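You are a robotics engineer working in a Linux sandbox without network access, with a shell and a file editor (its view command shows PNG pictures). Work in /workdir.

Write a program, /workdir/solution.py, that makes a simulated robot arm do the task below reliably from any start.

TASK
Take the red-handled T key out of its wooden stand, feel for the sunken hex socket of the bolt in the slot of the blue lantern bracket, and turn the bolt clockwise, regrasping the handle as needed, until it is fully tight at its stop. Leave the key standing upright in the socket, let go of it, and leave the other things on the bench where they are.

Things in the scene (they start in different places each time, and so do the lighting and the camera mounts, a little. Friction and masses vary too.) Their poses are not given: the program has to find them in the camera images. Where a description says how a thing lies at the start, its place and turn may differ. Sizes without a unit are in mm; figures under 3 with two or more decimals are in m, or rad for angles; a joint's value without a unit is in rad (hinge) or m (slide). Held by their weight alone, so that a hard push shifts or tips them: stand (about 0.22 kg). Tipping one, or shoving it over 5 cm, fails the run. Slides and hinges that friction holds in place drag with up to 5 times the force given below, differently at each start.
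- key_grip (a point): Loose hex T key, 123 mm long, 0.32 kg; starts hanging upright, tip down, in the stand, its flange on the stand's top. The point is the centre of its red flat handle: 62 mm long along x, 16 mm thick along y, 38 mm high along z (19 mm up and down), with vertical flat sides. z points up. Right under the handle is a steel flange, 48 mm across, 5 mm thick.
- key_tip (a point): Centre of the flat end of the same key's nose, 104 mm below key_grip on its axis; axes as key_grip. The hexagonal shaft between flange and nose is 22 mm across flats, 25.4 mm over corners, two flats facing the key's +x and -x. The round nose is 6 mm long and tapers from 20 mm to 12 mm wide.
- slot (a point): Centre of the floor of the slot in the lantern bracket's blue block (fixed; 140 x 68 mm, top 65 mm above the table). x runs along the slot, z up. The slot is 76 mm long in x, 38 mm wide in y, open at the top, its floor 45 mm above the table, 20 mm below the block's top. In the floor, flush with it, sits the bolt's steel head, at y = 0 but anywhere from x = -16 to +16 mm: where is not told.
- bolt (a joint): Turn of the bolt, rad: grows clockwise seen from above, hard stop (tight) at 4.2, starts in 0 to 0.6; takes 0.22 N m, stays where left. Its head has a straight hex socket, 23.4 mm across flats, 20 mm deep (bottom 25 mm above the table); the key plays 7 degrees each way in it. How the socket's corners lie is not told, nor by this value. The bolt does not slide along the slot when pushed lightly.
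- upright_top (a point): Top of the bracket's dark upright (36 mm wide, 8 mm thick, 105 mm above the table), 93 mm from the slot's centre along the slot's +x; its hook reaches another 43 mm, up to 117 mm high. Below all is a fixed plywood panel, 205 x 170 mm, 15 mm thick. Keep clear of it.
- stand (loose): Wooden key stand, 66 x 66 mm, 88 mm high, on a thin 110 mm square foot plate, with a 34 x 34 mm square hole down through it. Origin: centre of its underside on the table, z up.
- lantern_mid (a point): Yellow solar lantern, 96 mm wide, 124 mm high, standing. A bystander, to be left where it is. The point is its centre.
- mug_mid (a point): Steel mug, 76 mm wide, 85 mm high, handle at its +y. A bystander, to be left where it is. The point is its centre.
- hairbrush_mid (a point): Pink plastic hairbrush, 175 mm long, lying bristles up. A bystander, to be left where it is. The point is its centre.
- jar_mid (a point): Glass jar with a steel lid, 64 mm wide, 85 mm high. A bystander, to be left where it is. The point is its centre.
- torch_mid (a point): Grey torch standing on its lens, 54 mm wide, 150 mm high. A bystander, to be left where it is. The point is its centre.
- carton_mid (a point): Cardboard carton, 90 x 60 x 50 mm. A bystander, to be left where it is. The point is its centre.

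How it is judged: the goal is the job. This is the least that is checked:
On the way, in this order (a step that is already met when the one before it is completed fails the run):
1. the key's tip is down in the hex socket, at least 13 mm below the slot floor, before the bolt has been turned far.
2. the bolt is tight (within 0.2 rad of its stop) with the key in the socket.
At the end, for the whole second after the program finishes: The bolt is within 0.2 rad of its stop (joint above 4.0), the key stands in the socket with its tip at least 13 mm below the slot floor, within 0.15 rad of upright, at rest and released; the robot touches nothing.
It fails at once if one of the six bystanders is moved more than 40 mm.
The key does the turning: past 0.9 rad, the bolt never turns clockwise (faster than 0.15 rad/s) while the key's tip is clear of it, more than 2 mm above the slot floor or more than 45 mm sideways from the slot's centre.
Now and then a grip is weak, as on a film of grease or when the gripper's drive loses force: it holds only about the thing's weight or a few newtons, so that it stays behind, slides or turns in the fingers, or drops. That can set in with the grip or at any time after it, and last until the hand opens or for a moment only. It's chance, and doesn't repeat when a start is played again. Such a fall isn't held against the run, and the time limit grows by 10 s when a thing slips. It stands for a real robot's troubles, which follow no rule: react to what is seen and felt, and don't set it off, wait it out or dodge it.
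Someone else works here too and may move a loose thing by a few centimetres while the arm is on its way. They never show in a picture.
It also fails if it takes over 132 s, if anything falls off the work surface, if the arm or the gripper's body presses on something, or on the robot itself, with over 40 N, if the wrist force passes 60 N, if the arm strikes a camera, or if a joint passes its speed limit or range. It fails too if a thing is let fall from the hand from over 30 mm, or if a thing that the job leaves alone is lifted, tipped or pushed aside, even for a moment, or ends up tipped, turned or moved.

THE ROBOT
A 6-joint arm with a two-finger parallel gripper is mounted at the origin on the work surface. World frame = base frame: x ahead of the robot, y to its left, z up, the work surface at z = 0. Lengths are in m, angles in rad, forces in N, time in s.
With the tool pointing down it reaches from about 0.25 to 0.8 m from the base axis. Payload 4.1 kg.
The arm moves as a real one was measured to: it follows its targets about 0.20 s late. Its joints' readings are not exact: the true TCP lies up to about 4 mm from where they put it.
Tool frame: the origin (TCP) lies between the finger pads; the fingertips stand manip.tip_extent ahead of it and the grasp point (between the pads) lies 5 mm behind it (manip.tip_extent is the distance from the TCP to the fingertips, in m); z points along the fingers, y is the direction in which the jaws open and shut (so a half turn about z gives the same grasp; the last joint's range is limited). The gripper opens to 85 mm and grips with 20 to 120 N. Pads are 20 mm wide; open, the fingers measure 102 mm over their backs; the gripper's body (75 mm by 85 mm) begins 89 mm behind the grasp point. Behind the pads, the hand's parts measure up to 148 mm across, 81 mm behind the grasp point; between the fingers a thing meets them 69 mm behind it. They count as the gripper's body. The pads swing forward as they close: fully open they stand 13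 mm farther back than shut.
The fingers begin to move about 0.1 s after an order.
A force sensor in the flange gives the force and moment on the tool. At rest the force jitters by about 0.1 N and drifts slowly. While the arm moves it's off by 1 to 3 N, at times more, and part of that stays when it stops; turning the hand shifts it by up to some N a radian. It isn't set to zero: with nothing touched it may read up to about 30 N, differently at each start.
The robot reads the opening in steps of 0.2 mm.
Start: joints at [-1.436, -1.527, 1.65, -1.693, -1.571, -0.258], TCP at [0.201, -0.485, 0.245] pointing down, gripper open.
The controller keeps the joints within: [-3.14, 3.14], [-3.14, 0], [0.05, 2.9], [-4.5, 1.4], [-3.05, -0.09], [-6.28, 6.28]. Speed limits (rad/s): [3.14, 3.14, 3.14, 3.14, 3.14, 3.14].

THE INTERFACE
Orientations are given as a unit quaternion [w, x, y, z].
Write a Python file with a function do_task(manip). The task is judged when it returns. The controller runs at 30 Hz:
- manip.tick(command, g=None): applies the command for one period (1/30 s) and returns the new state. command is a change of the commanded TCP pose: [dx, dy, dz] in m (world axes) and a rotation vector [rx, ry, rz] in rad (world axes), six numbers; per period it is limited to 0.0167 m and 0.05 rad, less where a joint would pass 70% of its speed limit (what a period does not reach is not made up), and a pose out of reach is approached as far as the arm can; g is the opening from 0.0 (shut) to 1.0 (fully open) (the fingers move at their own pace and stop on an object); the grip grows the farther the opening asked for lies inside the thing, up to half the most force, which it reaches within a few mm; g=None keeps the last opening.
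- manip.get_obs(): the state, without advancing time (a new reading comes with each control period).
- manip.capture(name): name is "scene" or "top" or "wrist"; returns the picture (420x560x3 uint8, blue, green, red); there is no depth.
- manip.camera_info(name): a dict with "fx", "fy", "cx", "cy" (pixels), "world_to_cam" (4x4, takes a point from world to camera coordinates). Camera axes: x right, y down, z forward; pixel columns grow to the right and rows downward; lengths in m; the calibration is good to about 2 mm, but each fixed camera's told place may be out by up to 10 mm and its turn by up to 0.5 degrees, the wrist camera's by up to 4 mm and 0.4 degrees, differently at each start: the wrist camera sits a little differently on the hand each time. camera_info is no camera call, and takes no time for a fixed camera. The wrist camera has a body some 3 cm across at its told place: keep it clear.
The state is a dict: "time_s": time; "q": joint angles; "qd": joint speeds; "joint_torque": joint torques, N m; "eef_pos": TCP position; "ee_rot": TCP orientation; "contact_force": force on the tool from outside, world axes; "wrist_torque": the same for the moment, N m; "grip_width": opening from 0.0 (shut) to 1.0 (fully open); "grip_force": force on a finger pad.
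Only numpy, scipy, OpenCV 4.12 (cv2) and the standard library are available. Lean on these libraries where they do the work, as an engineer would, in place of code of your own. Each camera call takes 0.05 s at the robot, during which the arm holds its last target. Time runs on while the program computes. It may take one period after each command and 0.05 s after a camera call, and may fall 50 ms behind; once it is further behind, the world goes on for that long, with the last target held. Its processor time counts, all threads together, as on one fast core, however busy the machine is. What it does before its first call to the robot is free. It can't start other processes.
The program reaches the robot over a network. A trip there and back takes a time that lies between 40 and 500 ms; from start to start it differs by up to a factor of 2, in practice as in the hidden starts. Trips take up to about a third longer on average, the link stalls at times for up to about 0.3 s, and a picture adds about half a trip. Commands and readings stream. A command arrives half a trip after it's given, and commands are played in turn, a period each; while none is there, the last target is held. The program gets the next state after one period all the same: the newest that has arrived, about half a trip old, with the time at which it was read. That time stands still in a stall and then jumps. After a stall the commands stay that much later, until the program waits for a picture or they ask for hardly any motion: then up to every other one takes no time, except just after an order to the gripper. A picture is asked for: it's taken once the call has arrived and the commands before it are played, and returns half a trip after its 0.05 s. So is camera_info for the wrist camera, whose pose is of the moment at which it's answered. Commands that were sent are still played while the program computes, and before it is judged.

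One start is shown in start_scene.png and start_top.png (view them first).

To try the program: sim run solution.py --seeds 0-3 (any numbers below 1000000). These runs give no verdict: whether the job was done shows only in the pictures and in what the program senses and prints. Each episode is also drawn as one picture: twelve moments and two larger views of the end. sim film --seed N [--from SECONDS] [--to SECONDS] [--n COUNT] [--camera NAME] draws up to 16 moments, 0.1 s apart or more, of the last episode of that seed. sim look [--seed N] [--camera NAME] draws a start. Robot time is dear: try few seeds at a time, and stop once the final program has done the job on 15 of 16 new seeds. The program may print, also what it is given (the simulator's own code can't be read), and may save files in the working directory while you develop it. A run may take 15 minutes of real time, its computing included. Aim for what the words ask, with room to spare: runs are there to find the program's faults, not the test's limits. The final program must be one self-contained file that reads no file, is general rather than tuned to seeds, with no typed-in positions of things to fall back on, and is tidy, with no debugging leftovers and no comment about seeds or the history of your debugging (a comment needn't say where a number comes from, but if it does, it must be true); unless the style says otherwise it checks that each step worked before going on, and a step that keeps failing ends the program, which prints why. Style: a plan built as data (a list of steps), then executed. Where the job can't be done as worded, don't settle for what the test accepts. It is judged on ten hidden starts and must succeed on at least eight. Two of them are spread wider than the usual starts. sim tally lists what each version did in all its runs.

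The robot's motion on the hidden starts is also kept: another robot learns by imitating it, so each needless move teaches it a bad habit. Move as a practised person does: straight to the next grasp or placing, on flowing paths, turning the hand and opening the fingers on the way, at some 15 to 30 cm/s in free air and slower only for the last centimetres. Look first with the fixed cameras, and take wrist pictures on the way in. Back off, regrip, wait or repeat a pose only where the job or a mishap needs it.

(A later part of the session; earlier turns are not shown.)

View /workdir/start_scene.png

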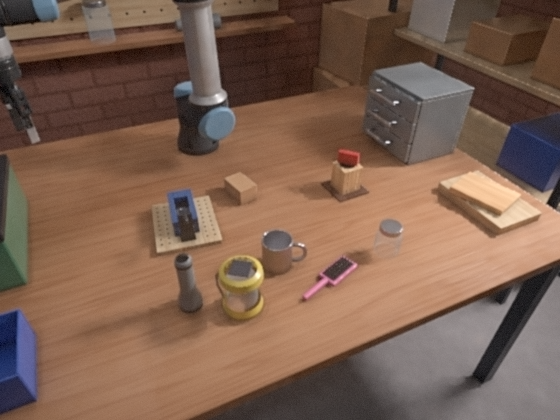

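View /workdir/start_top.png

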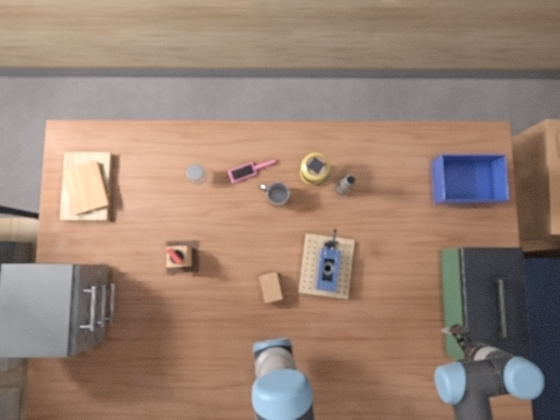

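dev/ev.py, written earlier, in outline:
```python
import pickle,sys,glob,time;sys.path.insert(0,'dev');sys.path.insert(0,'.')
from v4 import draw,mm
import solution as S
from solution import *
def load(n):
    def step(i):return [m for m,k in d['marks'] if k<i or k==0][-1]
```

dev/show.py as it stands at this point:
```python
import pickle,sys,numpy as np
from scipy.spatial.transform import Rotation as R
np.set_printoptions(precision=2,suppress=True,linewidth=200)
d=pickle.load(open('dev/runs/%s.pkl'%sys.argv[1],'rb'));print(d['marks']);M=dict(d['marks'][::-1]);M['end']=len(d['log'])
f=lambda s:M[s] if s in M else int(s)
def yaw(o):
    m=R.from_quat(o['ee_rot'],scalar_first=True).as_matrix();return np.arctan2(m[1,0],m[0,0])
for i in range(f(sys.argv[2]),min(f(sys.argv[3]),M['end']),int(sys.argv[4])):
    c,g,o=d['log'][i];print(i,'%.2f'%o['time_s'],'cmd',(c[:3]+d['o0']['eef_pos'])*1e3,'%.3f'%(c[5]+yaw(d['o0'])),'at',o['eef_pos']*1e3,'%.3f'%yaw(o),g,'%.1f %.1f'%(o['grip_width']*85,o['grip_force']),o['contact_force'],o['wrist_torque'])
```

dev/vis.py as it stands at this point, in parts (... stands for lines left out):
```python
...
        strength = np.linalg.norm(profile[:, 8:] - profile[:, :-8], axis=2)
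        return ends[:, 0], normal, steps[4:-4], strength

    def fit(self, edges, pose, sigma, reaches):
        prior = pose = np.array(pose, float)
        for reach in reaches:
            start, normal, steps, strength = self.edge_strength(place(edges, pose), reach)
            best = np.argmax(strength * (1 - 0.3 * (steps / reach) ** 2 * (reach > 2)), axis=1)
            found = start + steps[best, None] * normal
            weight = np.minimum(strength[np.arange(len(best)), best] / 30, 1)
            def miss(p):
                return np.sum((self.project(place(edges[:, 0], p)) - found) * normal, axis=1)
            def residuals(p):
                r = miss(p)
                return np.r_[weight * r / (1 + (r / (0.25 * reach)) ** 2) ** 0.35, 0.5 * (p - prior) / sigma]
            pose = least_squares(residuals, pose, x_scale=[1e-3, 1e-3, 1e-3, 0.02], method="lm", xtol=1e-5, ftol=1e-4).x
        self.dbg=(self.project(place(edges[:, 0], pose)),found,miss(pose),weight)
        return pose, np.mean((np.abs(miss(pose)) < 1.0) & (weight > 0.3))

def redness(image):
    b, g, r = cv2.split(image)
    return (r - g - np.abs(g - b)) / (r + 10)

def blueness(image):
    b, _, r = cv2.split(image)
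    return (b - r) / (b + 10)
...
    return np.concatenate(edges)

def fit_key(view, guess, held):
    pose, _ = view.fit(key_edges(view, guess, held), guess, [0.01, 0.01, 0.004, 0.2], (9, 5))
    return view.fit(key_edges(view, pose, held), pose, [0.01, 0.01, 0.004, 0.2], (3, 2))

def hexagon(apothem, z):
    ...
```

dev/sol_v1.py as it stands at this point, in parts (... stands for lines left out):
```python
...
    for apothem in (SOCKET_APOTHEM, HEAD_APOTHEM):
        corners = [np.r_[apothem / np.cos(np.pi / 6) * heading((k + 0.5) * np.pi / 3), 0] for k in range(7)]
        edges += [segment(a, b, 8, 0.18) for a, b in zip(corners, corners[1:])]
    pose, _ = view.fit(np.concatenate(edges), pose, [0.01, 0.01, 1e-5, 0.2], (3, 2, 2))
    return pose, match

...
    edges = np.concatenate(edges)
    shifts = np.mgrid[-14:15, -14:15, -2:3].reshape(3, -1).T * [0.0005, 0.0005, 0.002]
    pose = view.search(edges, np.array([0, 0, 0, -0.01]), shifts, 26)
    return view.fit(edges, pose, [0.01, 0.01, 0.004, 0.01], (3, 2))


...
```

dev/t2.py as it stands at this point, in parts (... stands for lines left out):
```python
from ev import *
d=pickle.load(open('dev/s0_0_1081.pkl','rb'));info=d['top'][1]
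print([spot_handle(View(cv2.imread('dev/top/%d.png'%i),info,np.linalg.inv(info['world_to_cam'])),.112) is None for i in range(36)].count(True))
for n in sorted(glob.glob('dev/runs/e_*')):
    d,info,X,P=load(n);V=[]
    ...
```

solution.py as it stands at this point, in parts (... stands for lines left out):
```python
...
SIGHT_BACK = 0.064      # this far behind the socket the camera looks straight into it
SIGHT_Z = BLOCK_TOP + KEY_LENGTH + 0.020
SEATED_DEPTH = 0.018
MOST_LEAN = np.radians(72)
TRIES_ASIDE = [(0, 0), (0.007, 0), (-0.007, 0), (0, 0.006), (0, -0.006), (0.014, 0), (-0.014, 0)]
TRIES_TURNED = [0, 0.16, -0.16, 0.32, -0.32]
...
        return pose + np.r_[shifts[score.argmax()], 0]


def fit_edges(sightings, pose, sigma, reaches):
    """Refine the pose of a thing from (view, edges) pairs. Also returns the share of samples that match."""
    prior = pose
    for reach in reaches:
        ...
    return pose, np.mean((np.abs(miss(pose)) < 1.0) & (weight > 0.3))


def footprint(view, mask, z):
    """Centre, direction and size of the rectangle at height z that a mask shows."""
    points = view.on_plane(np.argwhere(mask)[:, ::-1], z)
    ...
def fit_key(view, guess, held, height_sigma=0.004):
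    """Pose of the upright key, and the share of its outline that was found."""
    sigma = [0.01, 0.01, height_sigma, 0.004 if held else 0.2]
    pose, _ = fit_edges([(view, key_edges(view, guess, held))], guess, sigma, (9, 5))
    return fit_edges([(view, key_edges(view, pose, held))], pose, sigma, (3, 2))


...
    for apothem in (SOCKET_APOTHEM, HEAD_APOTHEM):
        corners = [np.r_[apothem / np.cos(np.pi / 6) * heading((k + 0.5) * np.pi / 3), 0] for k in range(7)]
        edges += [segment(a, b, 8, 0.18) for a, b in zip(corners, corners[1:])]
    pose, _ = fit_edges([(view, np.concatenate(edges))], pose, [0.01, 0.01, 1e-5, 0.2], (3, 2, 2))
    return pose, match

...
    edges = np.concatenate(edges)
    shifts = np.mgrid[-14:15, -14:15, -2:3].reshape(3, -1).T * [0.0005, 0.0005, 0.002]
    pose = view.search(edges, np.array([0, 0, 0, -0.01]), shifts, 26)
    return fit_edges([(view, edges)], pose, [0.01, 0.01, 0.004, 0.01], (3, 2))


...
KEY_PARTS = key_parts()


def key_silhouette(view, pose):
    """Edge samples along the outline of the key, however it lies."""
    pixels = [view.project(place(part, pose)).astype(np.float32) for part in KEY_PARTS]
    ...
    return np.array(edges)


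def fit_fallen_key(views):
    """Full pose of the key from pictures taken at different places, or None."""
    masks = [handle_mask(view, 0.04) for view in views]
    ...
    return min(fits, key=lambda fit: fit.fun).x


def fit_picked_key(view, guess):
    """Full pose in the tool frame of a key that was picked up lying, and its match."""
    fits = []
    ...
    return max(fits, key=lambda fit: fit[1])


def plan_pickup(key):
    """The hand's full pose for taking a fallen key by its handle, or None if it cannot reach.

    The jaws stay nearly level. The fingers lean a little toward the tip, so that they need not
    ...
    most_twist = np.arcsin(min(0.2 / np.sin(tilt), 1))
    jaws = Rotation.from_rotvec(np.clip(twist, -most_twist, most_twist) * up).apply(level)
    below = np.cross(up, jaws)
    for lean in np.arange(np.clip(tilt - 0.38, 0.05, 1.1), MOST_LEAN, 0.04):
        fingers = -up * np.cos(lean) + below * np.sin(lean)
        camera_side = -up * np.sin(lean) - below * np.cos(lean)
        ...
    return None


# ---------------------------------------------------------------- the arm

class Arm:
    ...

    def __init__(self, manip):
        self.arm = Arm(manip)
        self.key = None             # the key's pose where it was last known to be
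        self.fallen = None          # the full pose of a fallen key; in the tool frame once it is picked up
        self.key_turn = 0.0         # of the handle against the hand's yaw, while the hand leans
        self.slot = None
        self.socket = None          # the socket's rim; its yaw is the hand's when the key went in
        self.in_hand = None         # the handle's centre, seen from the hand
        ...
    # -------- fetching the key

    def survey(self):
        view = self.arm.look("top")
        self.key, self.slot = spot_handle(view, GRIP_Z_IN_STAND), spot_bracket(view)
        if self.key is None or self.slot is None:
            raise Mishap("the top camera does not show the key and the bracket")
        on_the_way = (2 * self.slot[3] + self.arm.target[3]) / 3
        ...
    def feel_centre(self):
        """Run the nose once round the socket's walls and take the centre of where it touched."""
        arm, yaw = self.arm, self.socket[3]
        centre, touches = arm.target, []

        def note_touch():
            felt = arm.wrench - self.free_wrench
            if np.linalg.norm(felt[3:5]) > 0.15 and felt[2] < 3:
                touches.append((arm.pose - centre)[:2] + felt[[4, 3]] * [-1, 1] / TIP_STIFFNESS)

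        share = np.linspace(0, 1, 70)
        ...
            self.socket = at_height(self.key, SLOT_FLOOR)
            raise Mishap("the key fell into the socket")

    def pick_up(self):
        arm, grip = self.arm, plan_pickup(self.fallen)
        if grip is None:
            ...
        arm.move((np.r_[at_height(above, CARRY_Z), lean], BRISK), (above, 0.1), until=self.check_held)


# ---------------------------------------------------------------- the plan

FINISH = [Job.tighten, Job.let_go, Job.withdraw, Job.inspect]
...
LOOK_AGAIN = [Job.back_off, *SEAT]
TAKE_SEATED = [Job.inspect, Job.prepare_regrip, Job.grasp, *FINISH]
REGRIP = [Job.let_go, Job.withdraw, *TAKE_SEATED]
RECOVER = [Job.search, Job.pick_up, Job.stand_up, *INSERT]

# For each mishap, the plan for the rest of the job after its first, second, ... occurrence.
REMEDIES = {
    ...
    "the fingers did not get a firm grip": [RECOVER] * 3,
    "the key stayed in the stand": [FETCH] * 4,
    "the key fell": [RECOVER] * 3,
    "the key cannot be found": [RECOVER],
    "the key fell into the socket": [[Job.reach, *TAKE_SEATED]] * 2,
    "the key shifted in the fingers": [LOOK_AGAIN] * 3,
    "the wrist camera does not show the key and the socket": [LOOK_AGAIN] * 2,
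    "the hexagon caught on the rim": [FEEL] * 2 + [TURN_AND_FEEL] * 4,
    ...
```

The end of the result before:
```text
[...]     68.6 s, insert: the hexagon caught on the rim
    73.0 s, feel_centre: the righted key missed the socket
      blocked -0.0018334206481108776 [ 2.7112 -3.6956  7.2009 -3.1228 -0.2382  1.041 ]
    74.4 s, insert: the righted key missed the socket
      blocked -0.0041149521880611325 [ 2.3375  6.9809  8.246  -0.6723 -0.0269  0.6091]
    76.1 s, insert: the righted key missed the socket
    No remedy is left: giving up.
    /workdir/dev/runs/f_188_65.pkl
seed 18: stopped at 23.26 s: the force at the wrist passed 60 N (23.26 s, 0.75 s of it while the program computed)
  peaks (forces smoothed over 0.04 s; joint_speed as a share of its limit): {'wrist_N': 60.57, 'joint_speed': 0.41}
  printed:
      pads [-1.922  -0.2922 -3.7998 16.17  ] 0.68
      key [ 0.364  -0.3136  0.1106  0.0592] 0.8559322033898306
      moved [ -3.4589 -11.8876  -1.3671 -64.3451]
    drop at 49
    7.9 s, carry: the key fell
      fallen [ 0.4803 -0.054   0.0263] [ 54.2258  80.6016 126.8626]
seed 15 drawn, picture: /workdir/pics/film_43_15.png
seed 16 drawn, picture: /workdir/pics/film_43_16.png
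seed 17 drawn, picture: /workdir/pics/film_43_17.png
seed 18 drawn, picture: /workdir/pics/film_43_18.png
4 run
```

View /workdir/pics/film_43_16.png

View /workdir/pics/film_43_18.png

```bash
cd /workdir; python3 - <<'E'
import pickle,cv2,numpy as np,sys
sys.path[:0]=['dev','.']
from ev import *
ims=[]
for n in['f_32_65','f_188_65']:
    d,info,X,P=load('dev/runs/%s.pkl'%n);print(d['marks']);ims.append(cv2.resize(P['stand_up'][0]['im'],None,fx=1.6,fy=1.6))
cv2.imwrite('dev/a.png',np.hstack(ims))
E
python3 dev/show.py f_188_65 pick_up insert 10 | cut -c1-170
```

View /workdir/dev/a.png

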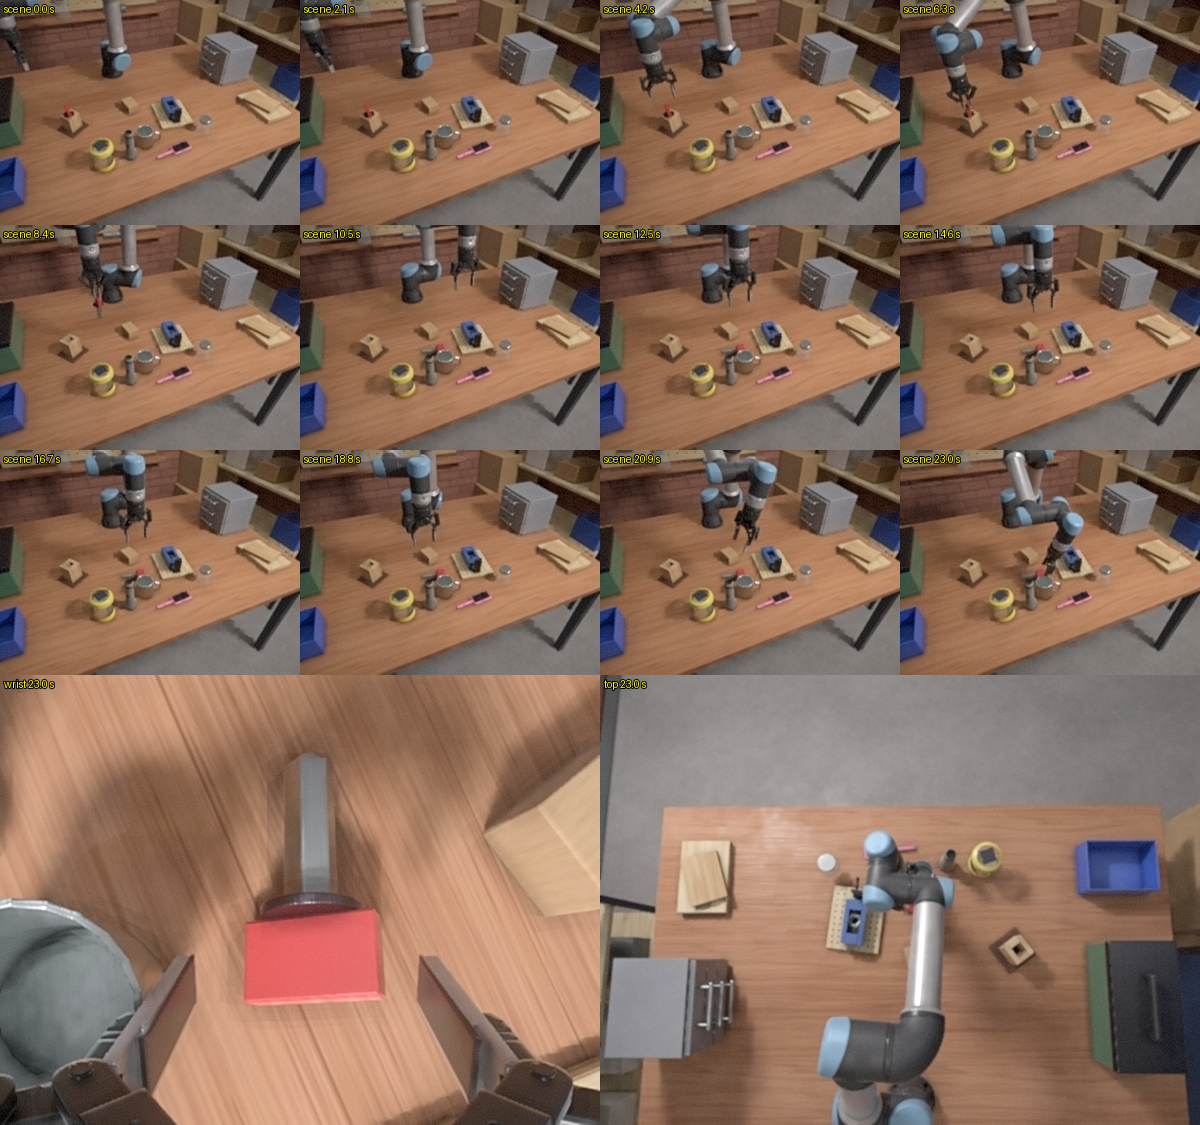

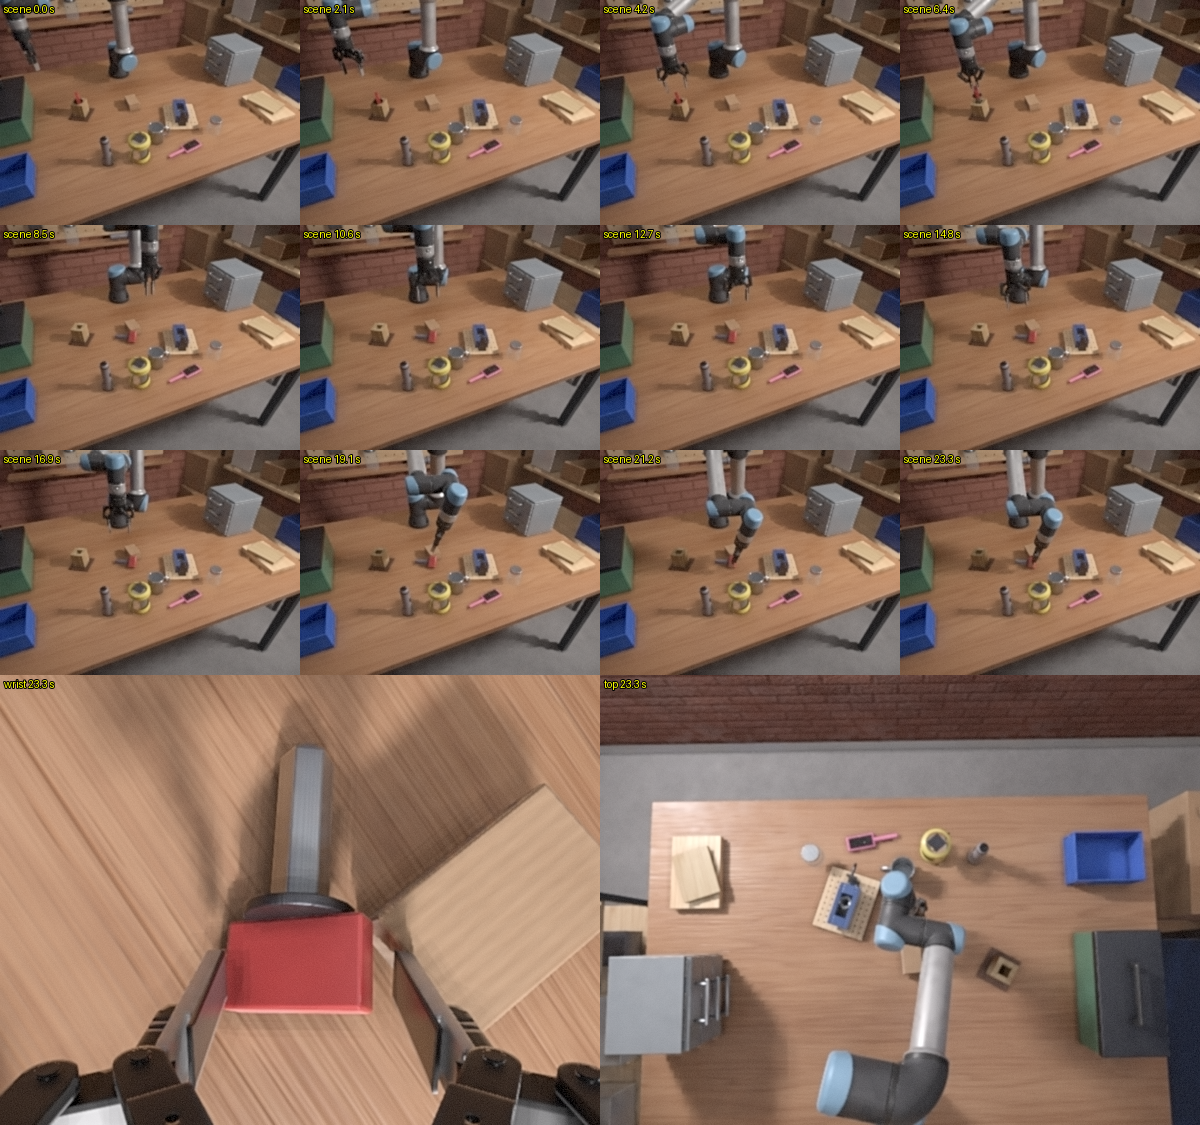

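```text
[('survey', 0), ('reach', 0), ('sight_key', 104), ('grasp', 110), ('carry', 169), ('search', 268), ('pick_up', 438), ('stand_up', 684), ('insert', 889), ('feel_centre', 1129), ('insert', 1213), ('tighten', 1297), ('let_go', 1297), ('withdraw', 1314), ('inspect', 1389), ('prepare_regrip', 1395), ('grasp', 1395), ('tighten', 1452), ('let_go', 1661), ('withdraw', 1676), ('inspect', 1695)]
[('survey', 0), ('reach', 0), ('sight_key', 104), ('grasp', 110), ('carry', 168), ('search', 236), ('pick_up', 393), ('stand_up', 679), ('insert', 875), ('feel_centre', 1115), ('insert', 1200), ('feel_centre', 1226), ('insert', 1310), ('try_turned', 1336), ('feel_centre', 1381), ('insert', 1467), ('try_turned', 1487), ('feel_centre', 1536), ('try_aside', 1614), ('insert', 1646), ('try_aside', 1676), ('insert', 1712), ('try_aside', 1746), ('insert', 1778), ('try_aside', 1811), ('insert', 1846), ('try_turned', 1920), ('feel_centre', 1974), ('try_aside', 2052), ('insert', 2092), ('try_aside', 2093), ('insert', 2144)]
[('survey', 0), ('reach', 0), ('sight_key', 104), ('grasp', 110), ('carry', 168), ('search', 236), ('pick_up', 393), ('stand_up', 679), ('insert', 875), ('feel_centre', 1
393 16.92 cmd [496.81 -29.77 209.99] -0.292 at [496.79 -29.77 209.97] -0.292 1.0 85.0 0.0 [16.84  1.62 -5.46] [0.1  0.53 0.49]
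403 17.27 cmd [500.17 -28.64 209.99] -0.187 at [496.8  -29.77 210.  ] -0.292 1.0 85.0 0.0 [16.93  1.7  -5.45] [0.11 0.54 0.5 ]
413 17.58 cmd [510.93 -25.04 209.99] 0.147 at [497.99 -29.39 210.  ] -0.255 1.0 85.0 0.0 [16.29  2.31 -6.28] [0.13 0.54 0.49]
423 17.93 cmd [522.22 -21.26 209.99] 0.497 at [506.43 -26.48 209.94] 0.007 1.0 85.0 0.0 [16.35  1.04 -6.71] [0.16 0.65 0.61]
433 18.24 cmd [533.52 -17.47 209.99] 0.846 at [516.55 -23.06 209.92] 0.321 1.0 85.0 0.0 [16.48 -0.63 -7.53] [0.13 0.72 0.68]
443 18.57 cmd [544.81 -13.69 209.99] 1.192 at [527.57 -19.39 209.94] 0.658 1.0 85.0 0.0 [16.98 -0.62 -6.29] [0.03 0.76 0.66]
453 18.91 cmd [556.11  -9.91 209.99] 1.537 at [538.25 -15.9  209.98] 0.981 1.0 85.0 0.0 [17.15 -1.34 -6.53] [-0.12  0.75  0.63]
463 19.26 cmd [567.35  -6.14 209.76] 1.879 at [549.99 -12.09 210.02] 1.330 1.0 85.0 0.0 [17.56 -2.26 -6.48] [-0.22  0.63  0.42]
473 19.57 cmd [573.67  -4.03 187.72] 2.070 at [560.78  -8.57 210.05] 1.648 1.0 85.0 0.0 [19.11 -3.06 -6.  ] [-0.3   0.48  0.21]
483 19.93 cmd [573.85  -3.97 138.52] 2.076 at [571.35  -4.93 203.13] 1.955 1.0 85.0 0.0 [19.08 -2.17 -6.67] [-0.3   0.25 -0.05]
493 20.24 cmd [573.2   -3.56  91.5 ] 2.076 at [573.94  -4.07 168.77] 2.029 1.0 85.0 0.0 [20.41 -1.46 -5.59] [-0.33  0.21 -0.1 ]
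503 20.57 cmd [567.63  -0.07  66.85] 2.076 at [574.06  -4.04 119.78] 2.035 1.0 85.0 0.0 [19.59 -2.6  -6.24] [-0.32  0.18 -0.11]
513 20.89 cmd [561.3    3.88  50.33] 2.076 at [571.66  -2.57  82.37] 2.035 1.0 85.0 0.0 [19.47 -2.96 -6.29] [-0.33  0.17 -0.12]
523 21.26 cmd [559.89   4.77  46.65] 2.076 at [564.73   1.75  59.33] 2.035 1.0 85.0 0.0 [19.26 -1.89 -7.  ] [-0.32  0.22 -0.11]
533 21.57 cmd [559.49   5.01  45.61] 2.076 at [560.52   4.38  48.33] 2.035 1.0 85.0 0.0 [19.5  -2.42 -7.41] [-0.32  0.22 -0.12]
543 21.91 cmd [558.96   5.35  44.23] 2.076 at [559.76   4.84  46.3 ] 2.035 1.0 85.0 0.0 [19.2  -1.9  -6.83] [-0.32  0.22 -0.12]
553 22.21 cmd [558.43   5.68  42.84] 2.076 at [559.3    5.14  45.12] 2.035 1.0 85.0 0.0 [19.34 -1.55 -6.72] [-0.33  0.21 -0.11]
563 22.56 cmd [557.9    6.01  41.46] 2.076 at [558.75   5.46  43.68] 2.035 1.0 85.0 0.0 [19.15 -1.97 -6.16] [-0.32  0.19 -0.1 ]
573 22.86 cmd [557.37   6.34  40.07] 2.076 at [558.26   5.77  42.44] 2.035 1.0 85.0 0.0 [19.15 -1.47 -6.33] [-0.33  0.19 -0.1 ]
583 23.22 cmd [556.84   6.67  38.68] 2.076 at [557.69   6.12  40.97] 2.035 1.0 85.0 0.0 [19.95 -2.22 -6.43] [-0.31  0.2  -0.12]
593 23.59 cmd [556.31   7.01  37.3 ] 2.076 at [557.12   6.51  39.41] 2.035 1.0 85.0 0.0 [19.52 -1.99 -6.24] [-0.33  0.22 -0.11]
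603 23.90 cmd [555.78   7.34  35.91] 2.076 at [556.67   6.78  38.18] 2.035 1.0 85.0 0.0 [19.49 -2.22 -6.6 ] [-0.31  0.21 -0.13]
613 24.23 cmd [555.25   7.67  34.53] 2.076 at [556.11   7.12  36.78] 2.035 1.0 85.0 0.0 [19.6  -2.4  -6.06] [-0.31  0.18 -0.12]
623 24.58 cmd [554.72   8.    33.14] 2.076 at [555.56   7.48  35.34] 2.035 1.0 85.0 0.0 [19.81 -2.15 -6.08] [-0.32  0.2  -0.11]
633 24.91 cmd [554.19   8.33  31.76] 2.076 at [555.02   7.81  33.98] 2.035 1.0 85.0 0.0 [20.09 -1.45 -6.4 ] [-0.33  0.22 -0.11]
643 25.25 cmd [553.65   8.67  30.37] 2.076 at [554.48   8.16  32.56] 2.035 1.0 85.0 0.0 [20.34 -2.   -6.07] [-0.32  0.21 -0.1 ]
653 25.57 cmd [553.12   9.    28.98] 2.076 at [553.98   8.47  31.22] 2.035 1.0 85.0 0.0 [20.32 -1.72 -6.4 ] [-0.33  0.21 -0.1 ]
663 25.93 cmd [552.91   9.13  28.43] 2.076 at [553.42   8.8   29.73] 2.035 0.0 85.0 0.0 [19.49 -2.09 -6.83] [-0.32  0.22 -0.11]
673 26.25 cmd [552.91   9.13  28.43] 2.076 at [552.98   9.08  28.59] 2.035 0.0 81.4 0.0 [19.73 -1.88 -6.64] [-0.31  0.2  -0.12]
683 26.59 cmd [552.91   9.13  29.76] 2.076 at [553.21   9.13  29.18] 2.035 0.0 58.1 62.2 [18.91 -1.64  5.56] [ 0.52  1.75 -0.03]
693 26.92 cmd [552.91   9.13  61.01] 2.076 at [553.16   9.15  29.3 ] 2.035 0.0 58.1 62.0 [19.11 -0.97  2.93] [ 0.55  1.5  -0.12]
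703 27.27 cmd [552.91   9.13 110.93] 2.076 at [552.8    9.11  44.6 ] 2.035 0.0 58.0 64.3 [ 19.18  -2.67 -11.28] [-0.69 -0.23 -0.1 ]
713 27.59 cmd [552.91   9.13 160.93] 2.076 at [553.15   8.99  85.81] 2.035 0.0 58.0 64.4 [ 19.48  -1.81 -10.92] [-0.67 -0.21 -0.11]
723 27.93 cmd [553.49  -0.56 206.05] 2.050 at [553.16   9.03 132.26] 2.035 0.0 58.0 64.3 [ 20.94  -2.62 -10.77] [-0.67 -0.2  -0.12]
733 28.24 cmd [556.81 -56.23 228.03] 1.899 at [553.25   8.13 177.86] 2.033 0.0 58.0 64.3 [ 20.59  -1.13 -10.94] [-0.6  -0.19 -0.14]
743 28.59 cmd [ 560.63 -120.38  245.74] 1.719 at [555.09 -21.6  215.3 ] 1.963 0.0 58.0 64.4 [ 18.64  -0.78 -10.5 ] [-0.57  0.   -0.06]
753 28.88 cmd [ 564.45 -184.43  263.43] 1.535 at [558.17 -72.67 232.04] 1.836 0.0 58.0 64.4 [ 19.76  -2.02 -10.73] [-0.56  0.33  0.05]
763 29.26 cmd [ 566.84 -224.59  274.51] 1.416 at [ 562.5  -146.2   252.42] 1.641 0.0 57.8 64.4 [ 19.97  -1.52 -10.38] [-0.31  0.7   0.15]
773 29.59 cmd [ 566.94 -226.32  274.99] 1.411 at [ 565.82 -204.92  268.67] 1.474 0.0 57.8 64.4 [18.71 -3.28 -9.62] [-0.2   0.9   0.22]
783 30.69 cmd [ 566.93 -226.29  274.99] 1.411 at [ 566.84 -226.26  274.66] 1.411 0.0 57.8 64.4 [17.97 -1.85 -9.52] [0.03 0.92 0.23]
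793 31.06 cmd [ 563.5  -221.38  274.99] 1.391 at [ 566.82 -226.27  274.65] 1.411 0.0 57.8 64.4 [18.21 -1.74 -9.41] [0.04 0.94 0.23]
803 31.38 cmd [ 554.59 -208.62  274.99] 1.341 at [ 565.36 -224.49  274.51] 1.403 0.0 57.8 64.4 [18.08 -2.5  -9.75] [0.07 0.92 0.19]
813 31.70 cmd [ 545.44 -195.51  274.99] 1.288 at [ 559.1  -215.52  274.05] 1.369 0.0 57.8 64.4 [18.06 -3.62 -9.19] [0.53 0.85 0.09]
823 32.05 cmd [ 536.3  -182.4   274.99] 1.236 at [ 550.02 -202.58  273.89] 1.317 0.0 57.8 64.4 [18.15 -3.05 -8.14] [ 1.05  0.68 -0.03]
833 32.40 cmd [ 527.59 -169.93  273.36] 1.185 at [ 540.29 -189.21  273.8 ] 1.262 0.0 57.8 64.4 [18.31 -1.77 -7.5 ] [ 1.55  0.4  -0.17]
843 32.72 cmd [ 524.9  -166.08  249.83] 1.169 at [ 531.71 -177.38  273.81] 1.211 0.0 57.8 64.5 [17.77 -1.78 -7.44] [ 1.89  0.13 -0.24]
853 32.99 cmd [ 524.9  -166.07  216.5 ] 1.169 at [ 526.23 -168.69  268.56] 1.174 0.0 58.0 64.5 [17.65 -2.24 -6.09] [ 2.11 -0.15 -0.31]
863 33.38 cmd [ 524.9  -166.07  185.17] 1.169 at [ 524.98 -166.04  236.63] 1.161 0.0 58.0 64.5 [18.19 -2.26 -6.55] [ 2.16 -0.21 -0.29]
873 33.73 cmd [ 524.9  -166.07  176.24] 1.169 at [ 524.9  -165.95  202.  ] 1.161 0.0 58.0 64.5 [18.37 -0.93 -6.28] [ 2.17 -0.23 -0.3 ]
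```

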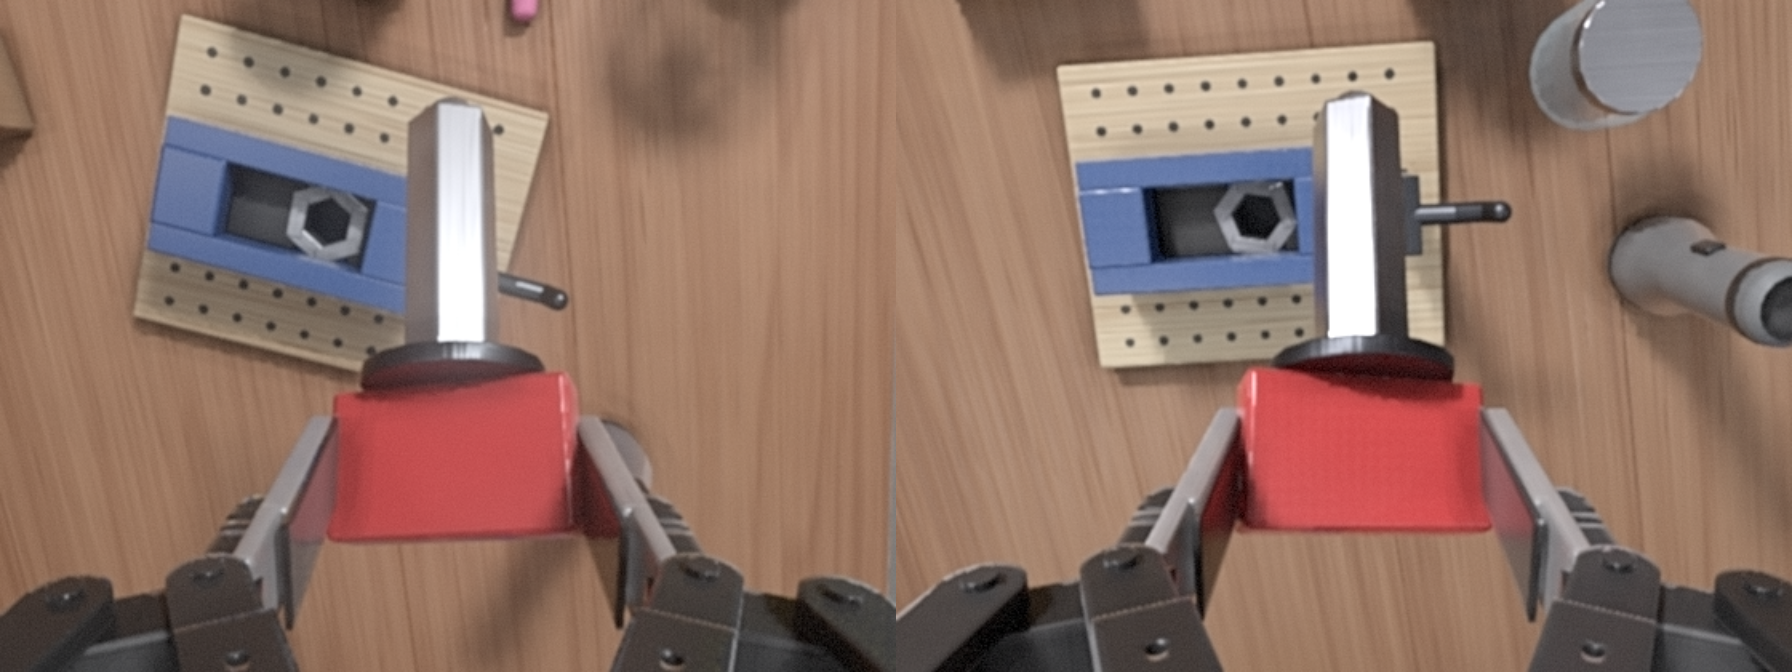

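```bash
cd /workdir; python3 - <<'E'
s=open('solution.py').read()
def rep(a,b):
    global s
    assert s.count(a)==1,a
    s=s.replace(a,b)
def between(a,b,new):
    global s
    i=s.index(a);j=s.index(b,i) if b else len(s);s=s[:i]+new+s[j:]
between("def key_silhouette","def fit_fallen_key","")
between("def fit_picked_key","def plan_pickup",'''def bench_clearance(view):
    """Points on the bench, and how far each is from anything that is not its reddish wood."""
    step = 0.005
    x, y = np.mgrid[0.2:0.8:step, -0.45:0.45:step]
    red = cv2.medianBlur(redness(view.sample(view.project(np.dstack([x, y, np.full_like(x, 0.04)])))), 5)
    wood = np.pad((red > 0.55 * np.median(red)) & (red < 0.25), 1).astype(np.uint8)
    return np.c_[x.ravel(), y.ravel()], step * cv2.distanceTransform(wood, cv2.DIST_L2, 5)[1:-1, 1:-1].ravel()


''')
between("\ndef fit_edges","def footprint",'''    def fit(self, edges, pose, sigma, reaches):
        """Refine the pose of an edge model. Also returns the share of samples that match."""
        prior = pose
        for reach in reaches:
            start, normal, steps, strength = self.edge_strength(place(edges, pose), reach)
            found = start + steps[strength.argmax(axis=1), None] * normal
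            weight = np.minimum(strength.max(axis=1) / 30, 1)

            def miss(p):
                return np.sum((self.project(place(edges[:, 0], p)) - found) * normal, axis=1)

            def residuals(p):
                r = miss(p)
                return np.r_[weight * r / (1 + (4 * r / reach) ** 2) ** 0.35, 0.5 * (p - prior) / sigma]

            pose = least_squares(residuals, pose, x_scale=[1e-3, 1e-3, 1e-3, 0.02], method="lm",
                                 xtol=1e-5, ftol=1e-4).x
        return pose, np.mean((np.abs(miss(pose)) < 1.0) & (weight > 0.3))


''')
rep("fit_edges([(view, key_edges(view, guess, held))], guess,","view.fit(key_edges(view, guess, held), guess,")
rep("fit_edges([(view, key_edges(view, pose, held))], pose,","view.fit(key_edges(view, pose, held), pose,")
rep("fit_edges([(view, np.concatenate(edges))], pose,","view.fit(np.concatenate(edges), pose,")
rep("fit_edges([(view, edges)], pose,","view.fit(edges, pose,")
rep('''for taking a fallen key by its handle, or None if it cannot reach.''','''for taking a fallen key by its handle.''')
between("    for lean in np.arange(np.clip(tilt","# ---------------------------------------------------------------- the arm",'''    lean = np.clip(tilt - 0.38, 0.05, MOST_LEAN)
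    fingers, camera_side = -up * np.cos(lean) + below * np.sin(lean), -up * np.sin(lean) - below * np.cos(lean)
    hand = Rotation.from_matrix(np.c_[camera_side, np.cross(fingers, camera_side), fingers])
    return np.r_[key[:2], max(key[2], 0.024), (hand * DOWN).as_euler("ZXY")]


''')
rep("np.radians(72)","np.radians(65)")
rep('''        view = self.arm.look("top")
        self.key, self.slot = spot_handle(view, GRIP_Z_IN_STAND), spot_bracket(view)
''','''        self.overview = self.arm.look("top")
        self.key, self.slot = spot_handle(self.overview, GRIP_Z_IN_STAND), spot_bracket(self.overview)
''')
rep("        self.key = None             # the key's pose where","        self.overview = None        # the top camera's picture of the start\n        self.key = None             # the key's pose where")
rep("        self.fallen = None          # the full pose of a fallen key; in the tool frame once it is picked up\n","        self.fallen = None          # the full pose of a fallen key\n        self.upright_lean = None    # the hand's roll and pitch that stand the picked-up key upright\n")
rep('''        centre, touches = arm.target, []
''','''        centre, touches = arm.target, []
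        stiffness = TIP_STIFFNESS * (0.3 + 0.7 * np.cos(arm.lean[1]))      # leaning shortens the lever
''')
rep("[-1, 1] / TIP_STIFFNESS)","[-1, 1] / stiffness)")
between("    def pick_up(self):","# ---------------------------------------------------------------- the plan",'''    def check_room(self):
        points, clearance = bench_clearance(self.overview)
        grip = plan_pickup(self.fallen)
        backward = Rotation.from_euler("ZXY", grip[3:]).apply([0, 0, 1])
        room = clearance[np.linalg.norm(points - grip[:2] - 0.06 * backward[:2], axis=1).argmin()]
        print("  room", room)
        if grip[2] < 0.06 and room < 0.10 or np.linalg.norm((grip[:3] + WRIST_TO_TCP * backward)[:2]) < LEAST_WRIST_RADIUS:
            raise Mishap("there is no room to take the fallen key by its handle")

    def take(self, grip, opening):
        """Come in along the fingers, the last part by feel, and close on the fallen key."""
        arm = self.arm
        backward = np.r_[Rotation.from_euler("ZXY", grip[3:]).apply([0, 0, 1]), 0, 0, 0]
        before = grip + 0.06 * backward
        arm.opening = opening
        arm.move((np.r_[before[:2], 0.21, before[3:]], BRISK), (before, 0.15), (grip + 0.012 * backward, SLOW))
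        free = arm.wrench
        if arm.move((grip, PUSH_LEAD / arm.lag), blend=0.2, until=lambda: np.linalg.norm((arm.wrench - free)[:3]) > 8):
            arm.tick(np.r_[arm.pose[:3], grip[3:]] + 0.002 * backward)
        arm.opening = 0.0
        if not arm.hold(arm.lag + 1.0, until=lambda: arm.obs["grip_force"] > 45 and arm.gap > 0.008):
            raise Mishap("the key fell")
        print("  picked", arm.gap, arm.wrench - free)

    def move_clear(self):
        """Take the fallen key by its shaft and lay it on the nearest free wood, across the reach."""
        arm = self.arm
        shaft = place(np.array([0, 0, -0.055]), self.fallen)
        to_tip = shaft - self.fallen[:3]
        yaw = arm.target[3] + wrap(np.arctan2(to_tip[1], to_tip[0]) - arm.target[3], np.pi)
        self.take(np.r_[shaft[:2], max(shaft[2], 0.019), yaw, 0, 0], opening=0.5)
        hangs = arm.target[2] - min(place(part, self.fallen)[:, 2].min() for part in KEY_PARTS)
        points, clearance = bench_clearance(self.overview)
        cost = np.linalg.norm(points - shaft[:2], axis=1) - 10 * np.minimum(clearance, 0.14)
        spot = points[np.where(np.abs(np.linalg.norm(points, axis=1) - 0.47) < 0.1, cost, np.inf).argmin()]
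        across = np.arctan2(spot[1], spot[0]) + np.pi / 2
        self.key = np.r_[spot, hangs + 0.009, yaw + wrap(across - yaw, np.pi)]
        arm.move((at_height(arm.target, 0.2), BRISK), (at_height(self.key, 0.2), BRISK),
                 (raised(self.key, 0.02), 0.15), (self.key, 0.04), until=self.check_held)
        arm.hold(0.2)
        self.let_go()

    def pick_up(self):
        arm, grip = self.arm, plan_pickup(self.fallen)
        self.take(grip, opening=1.0)
        to_tool = Rotation.from_quat(arm.obs["ee_rot"], scalar_first=True).inv()
        yaw, _, pitch = ((to_tool * Rotation.from_rotvec(self.fallen[3:])).inv() * DOWN).as_euler("ZXY")
        self.key_turn, self.upright_lean = -yaw, [0, pitch]     # the jaws have squared and centred the key
        centre = to_tool.apply(self.fallen[:3] - arm.obs["eef_pos"]) * [1, 0, 1]
        self.in_hand = (Rotation.from_euler("y", pitch) * DOWN).apply(centre)
        print("  in hand", self.in_hand * 1e3, np.degrees([self.key_turn, pitch]))

    def stand_up(self):
        """Carry the key to the bracket, sight the socket, and lean the hand until the key is upright."""
        arm = self.arm
        outward = np.arctan2(self.slot[1], self.slot[0])
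        side = 1 if outward < 0 else -1     # the wrist goes across the reach, toward the bench's middle
        yaw = outward / 2 + side * np.pi / 2
        sight = np.r_[place(np.array([-0.05, -0.08 * side, 0]), np.r_[self.slot[:2], CARRY_Z, yaw]), yaw]
        arm.move((at_height(arm.target, 0.23), 0.15), (np.r_[sight, 0, 0], BRISK), until=self.check_held)
        socket, match = fit_socket(arm.look("wrist", settle=0.4), self.slot[:2], 0.045)
        if match < 0.65:
            raise Mishap("the socket cannot be seen past the key")
        yaw += wrap(socket[3] - self.key_turn - yaw, np.pi / 3)
        self.key_turn = self.slot[3] + wrap(yaw + self.key_turn - self.slot[3], np.pi) - yaw
        self.socket, self.free_wrench = np.r_[socket[:3], yaw], None
        self.tries_aside = self.tries_turned = 0
        above = self.hand_for(SLOT_FLOOR - BLOCK_TOP - 0.002, yaw)
        arm.move((np.r_[at_height(above, CARRY_Z), self.upright_lean], BRISK), (above, 0.1), until=self.check_held)


''')
rep("RECOVER = [Job.search, Job.pick_up, Job.stand_up, *INSERT]\n","STAND_UP = [Job.pick_up, Job.stand_up, *INSERT]\nRECOVER = [Job.search, Job.check_room, *STAND_UP]\n")
rep('''    "the key cannot be found": [RECOVER],
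''','''    "the key cannot be found": [RECOVER],
    "there is no room to take the fallen key by its handle": [[Job.move_clear, Job.search, *STAND_UP]] * 2,
''')
open('solution.py','w').write(s)
E
cat > dev/t4.py <<'E'
import sys,pickle;sys.path.insert(0,'.')
from solution import *
info=pickle.load(open('dev/s0_0_1081.pkl','rb'))['top'][1];ims=[]
for i in range(36):
    v=View(cv2.imread('dev/top/%d.png'%i),info,np.linalg.inv(info['world_to_cam']));p,c=bench_clearance(v)
    im=np.clip(v.sample(v.project(np.c_[p,0*c+.04].reshape(120,180,3))),0,255).astype(np.uint8);c=c.reshape(120,180);r=np.linalg.norm(p,axis=1).reshape(120,180)
    im[c==0]=(255,0,255);im[(c>.13)&(abs(r-.47)<.1)]=(0,255,0);ims.append(cv2.resize(im[::-1,::-1],None,fx=1.5,fy=1.5));print(round(float(c[abs(r-.47)<.1].max()),2),end=' ')
cv2.imwrite('dev/a.png',np.vstack([np.hstack(ims[i*6:i*6+6]) for i in range(6)]))
E
python3 dev/t4.py
```

View /workdir/dev/a.png

```text
Traceback (most recent call last):
  File "/workdir/dev/t4.py", line 6, in <module>
    im=np.clip(v.sample(v.project(np.c_[p,0*c+.04].reshape(120,180,3))),0,255).astype(np.uint8);c=c.reshape(120,180);r=np.linalg.norm(p,axis=1).reshape(120,180)
                                  ~~~~~~~~~~~~~~~~~~~~~~~~^^^^^^^^^^^
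ValueError: cannot reshape array of size 65340 into shape (120,180,3)
```

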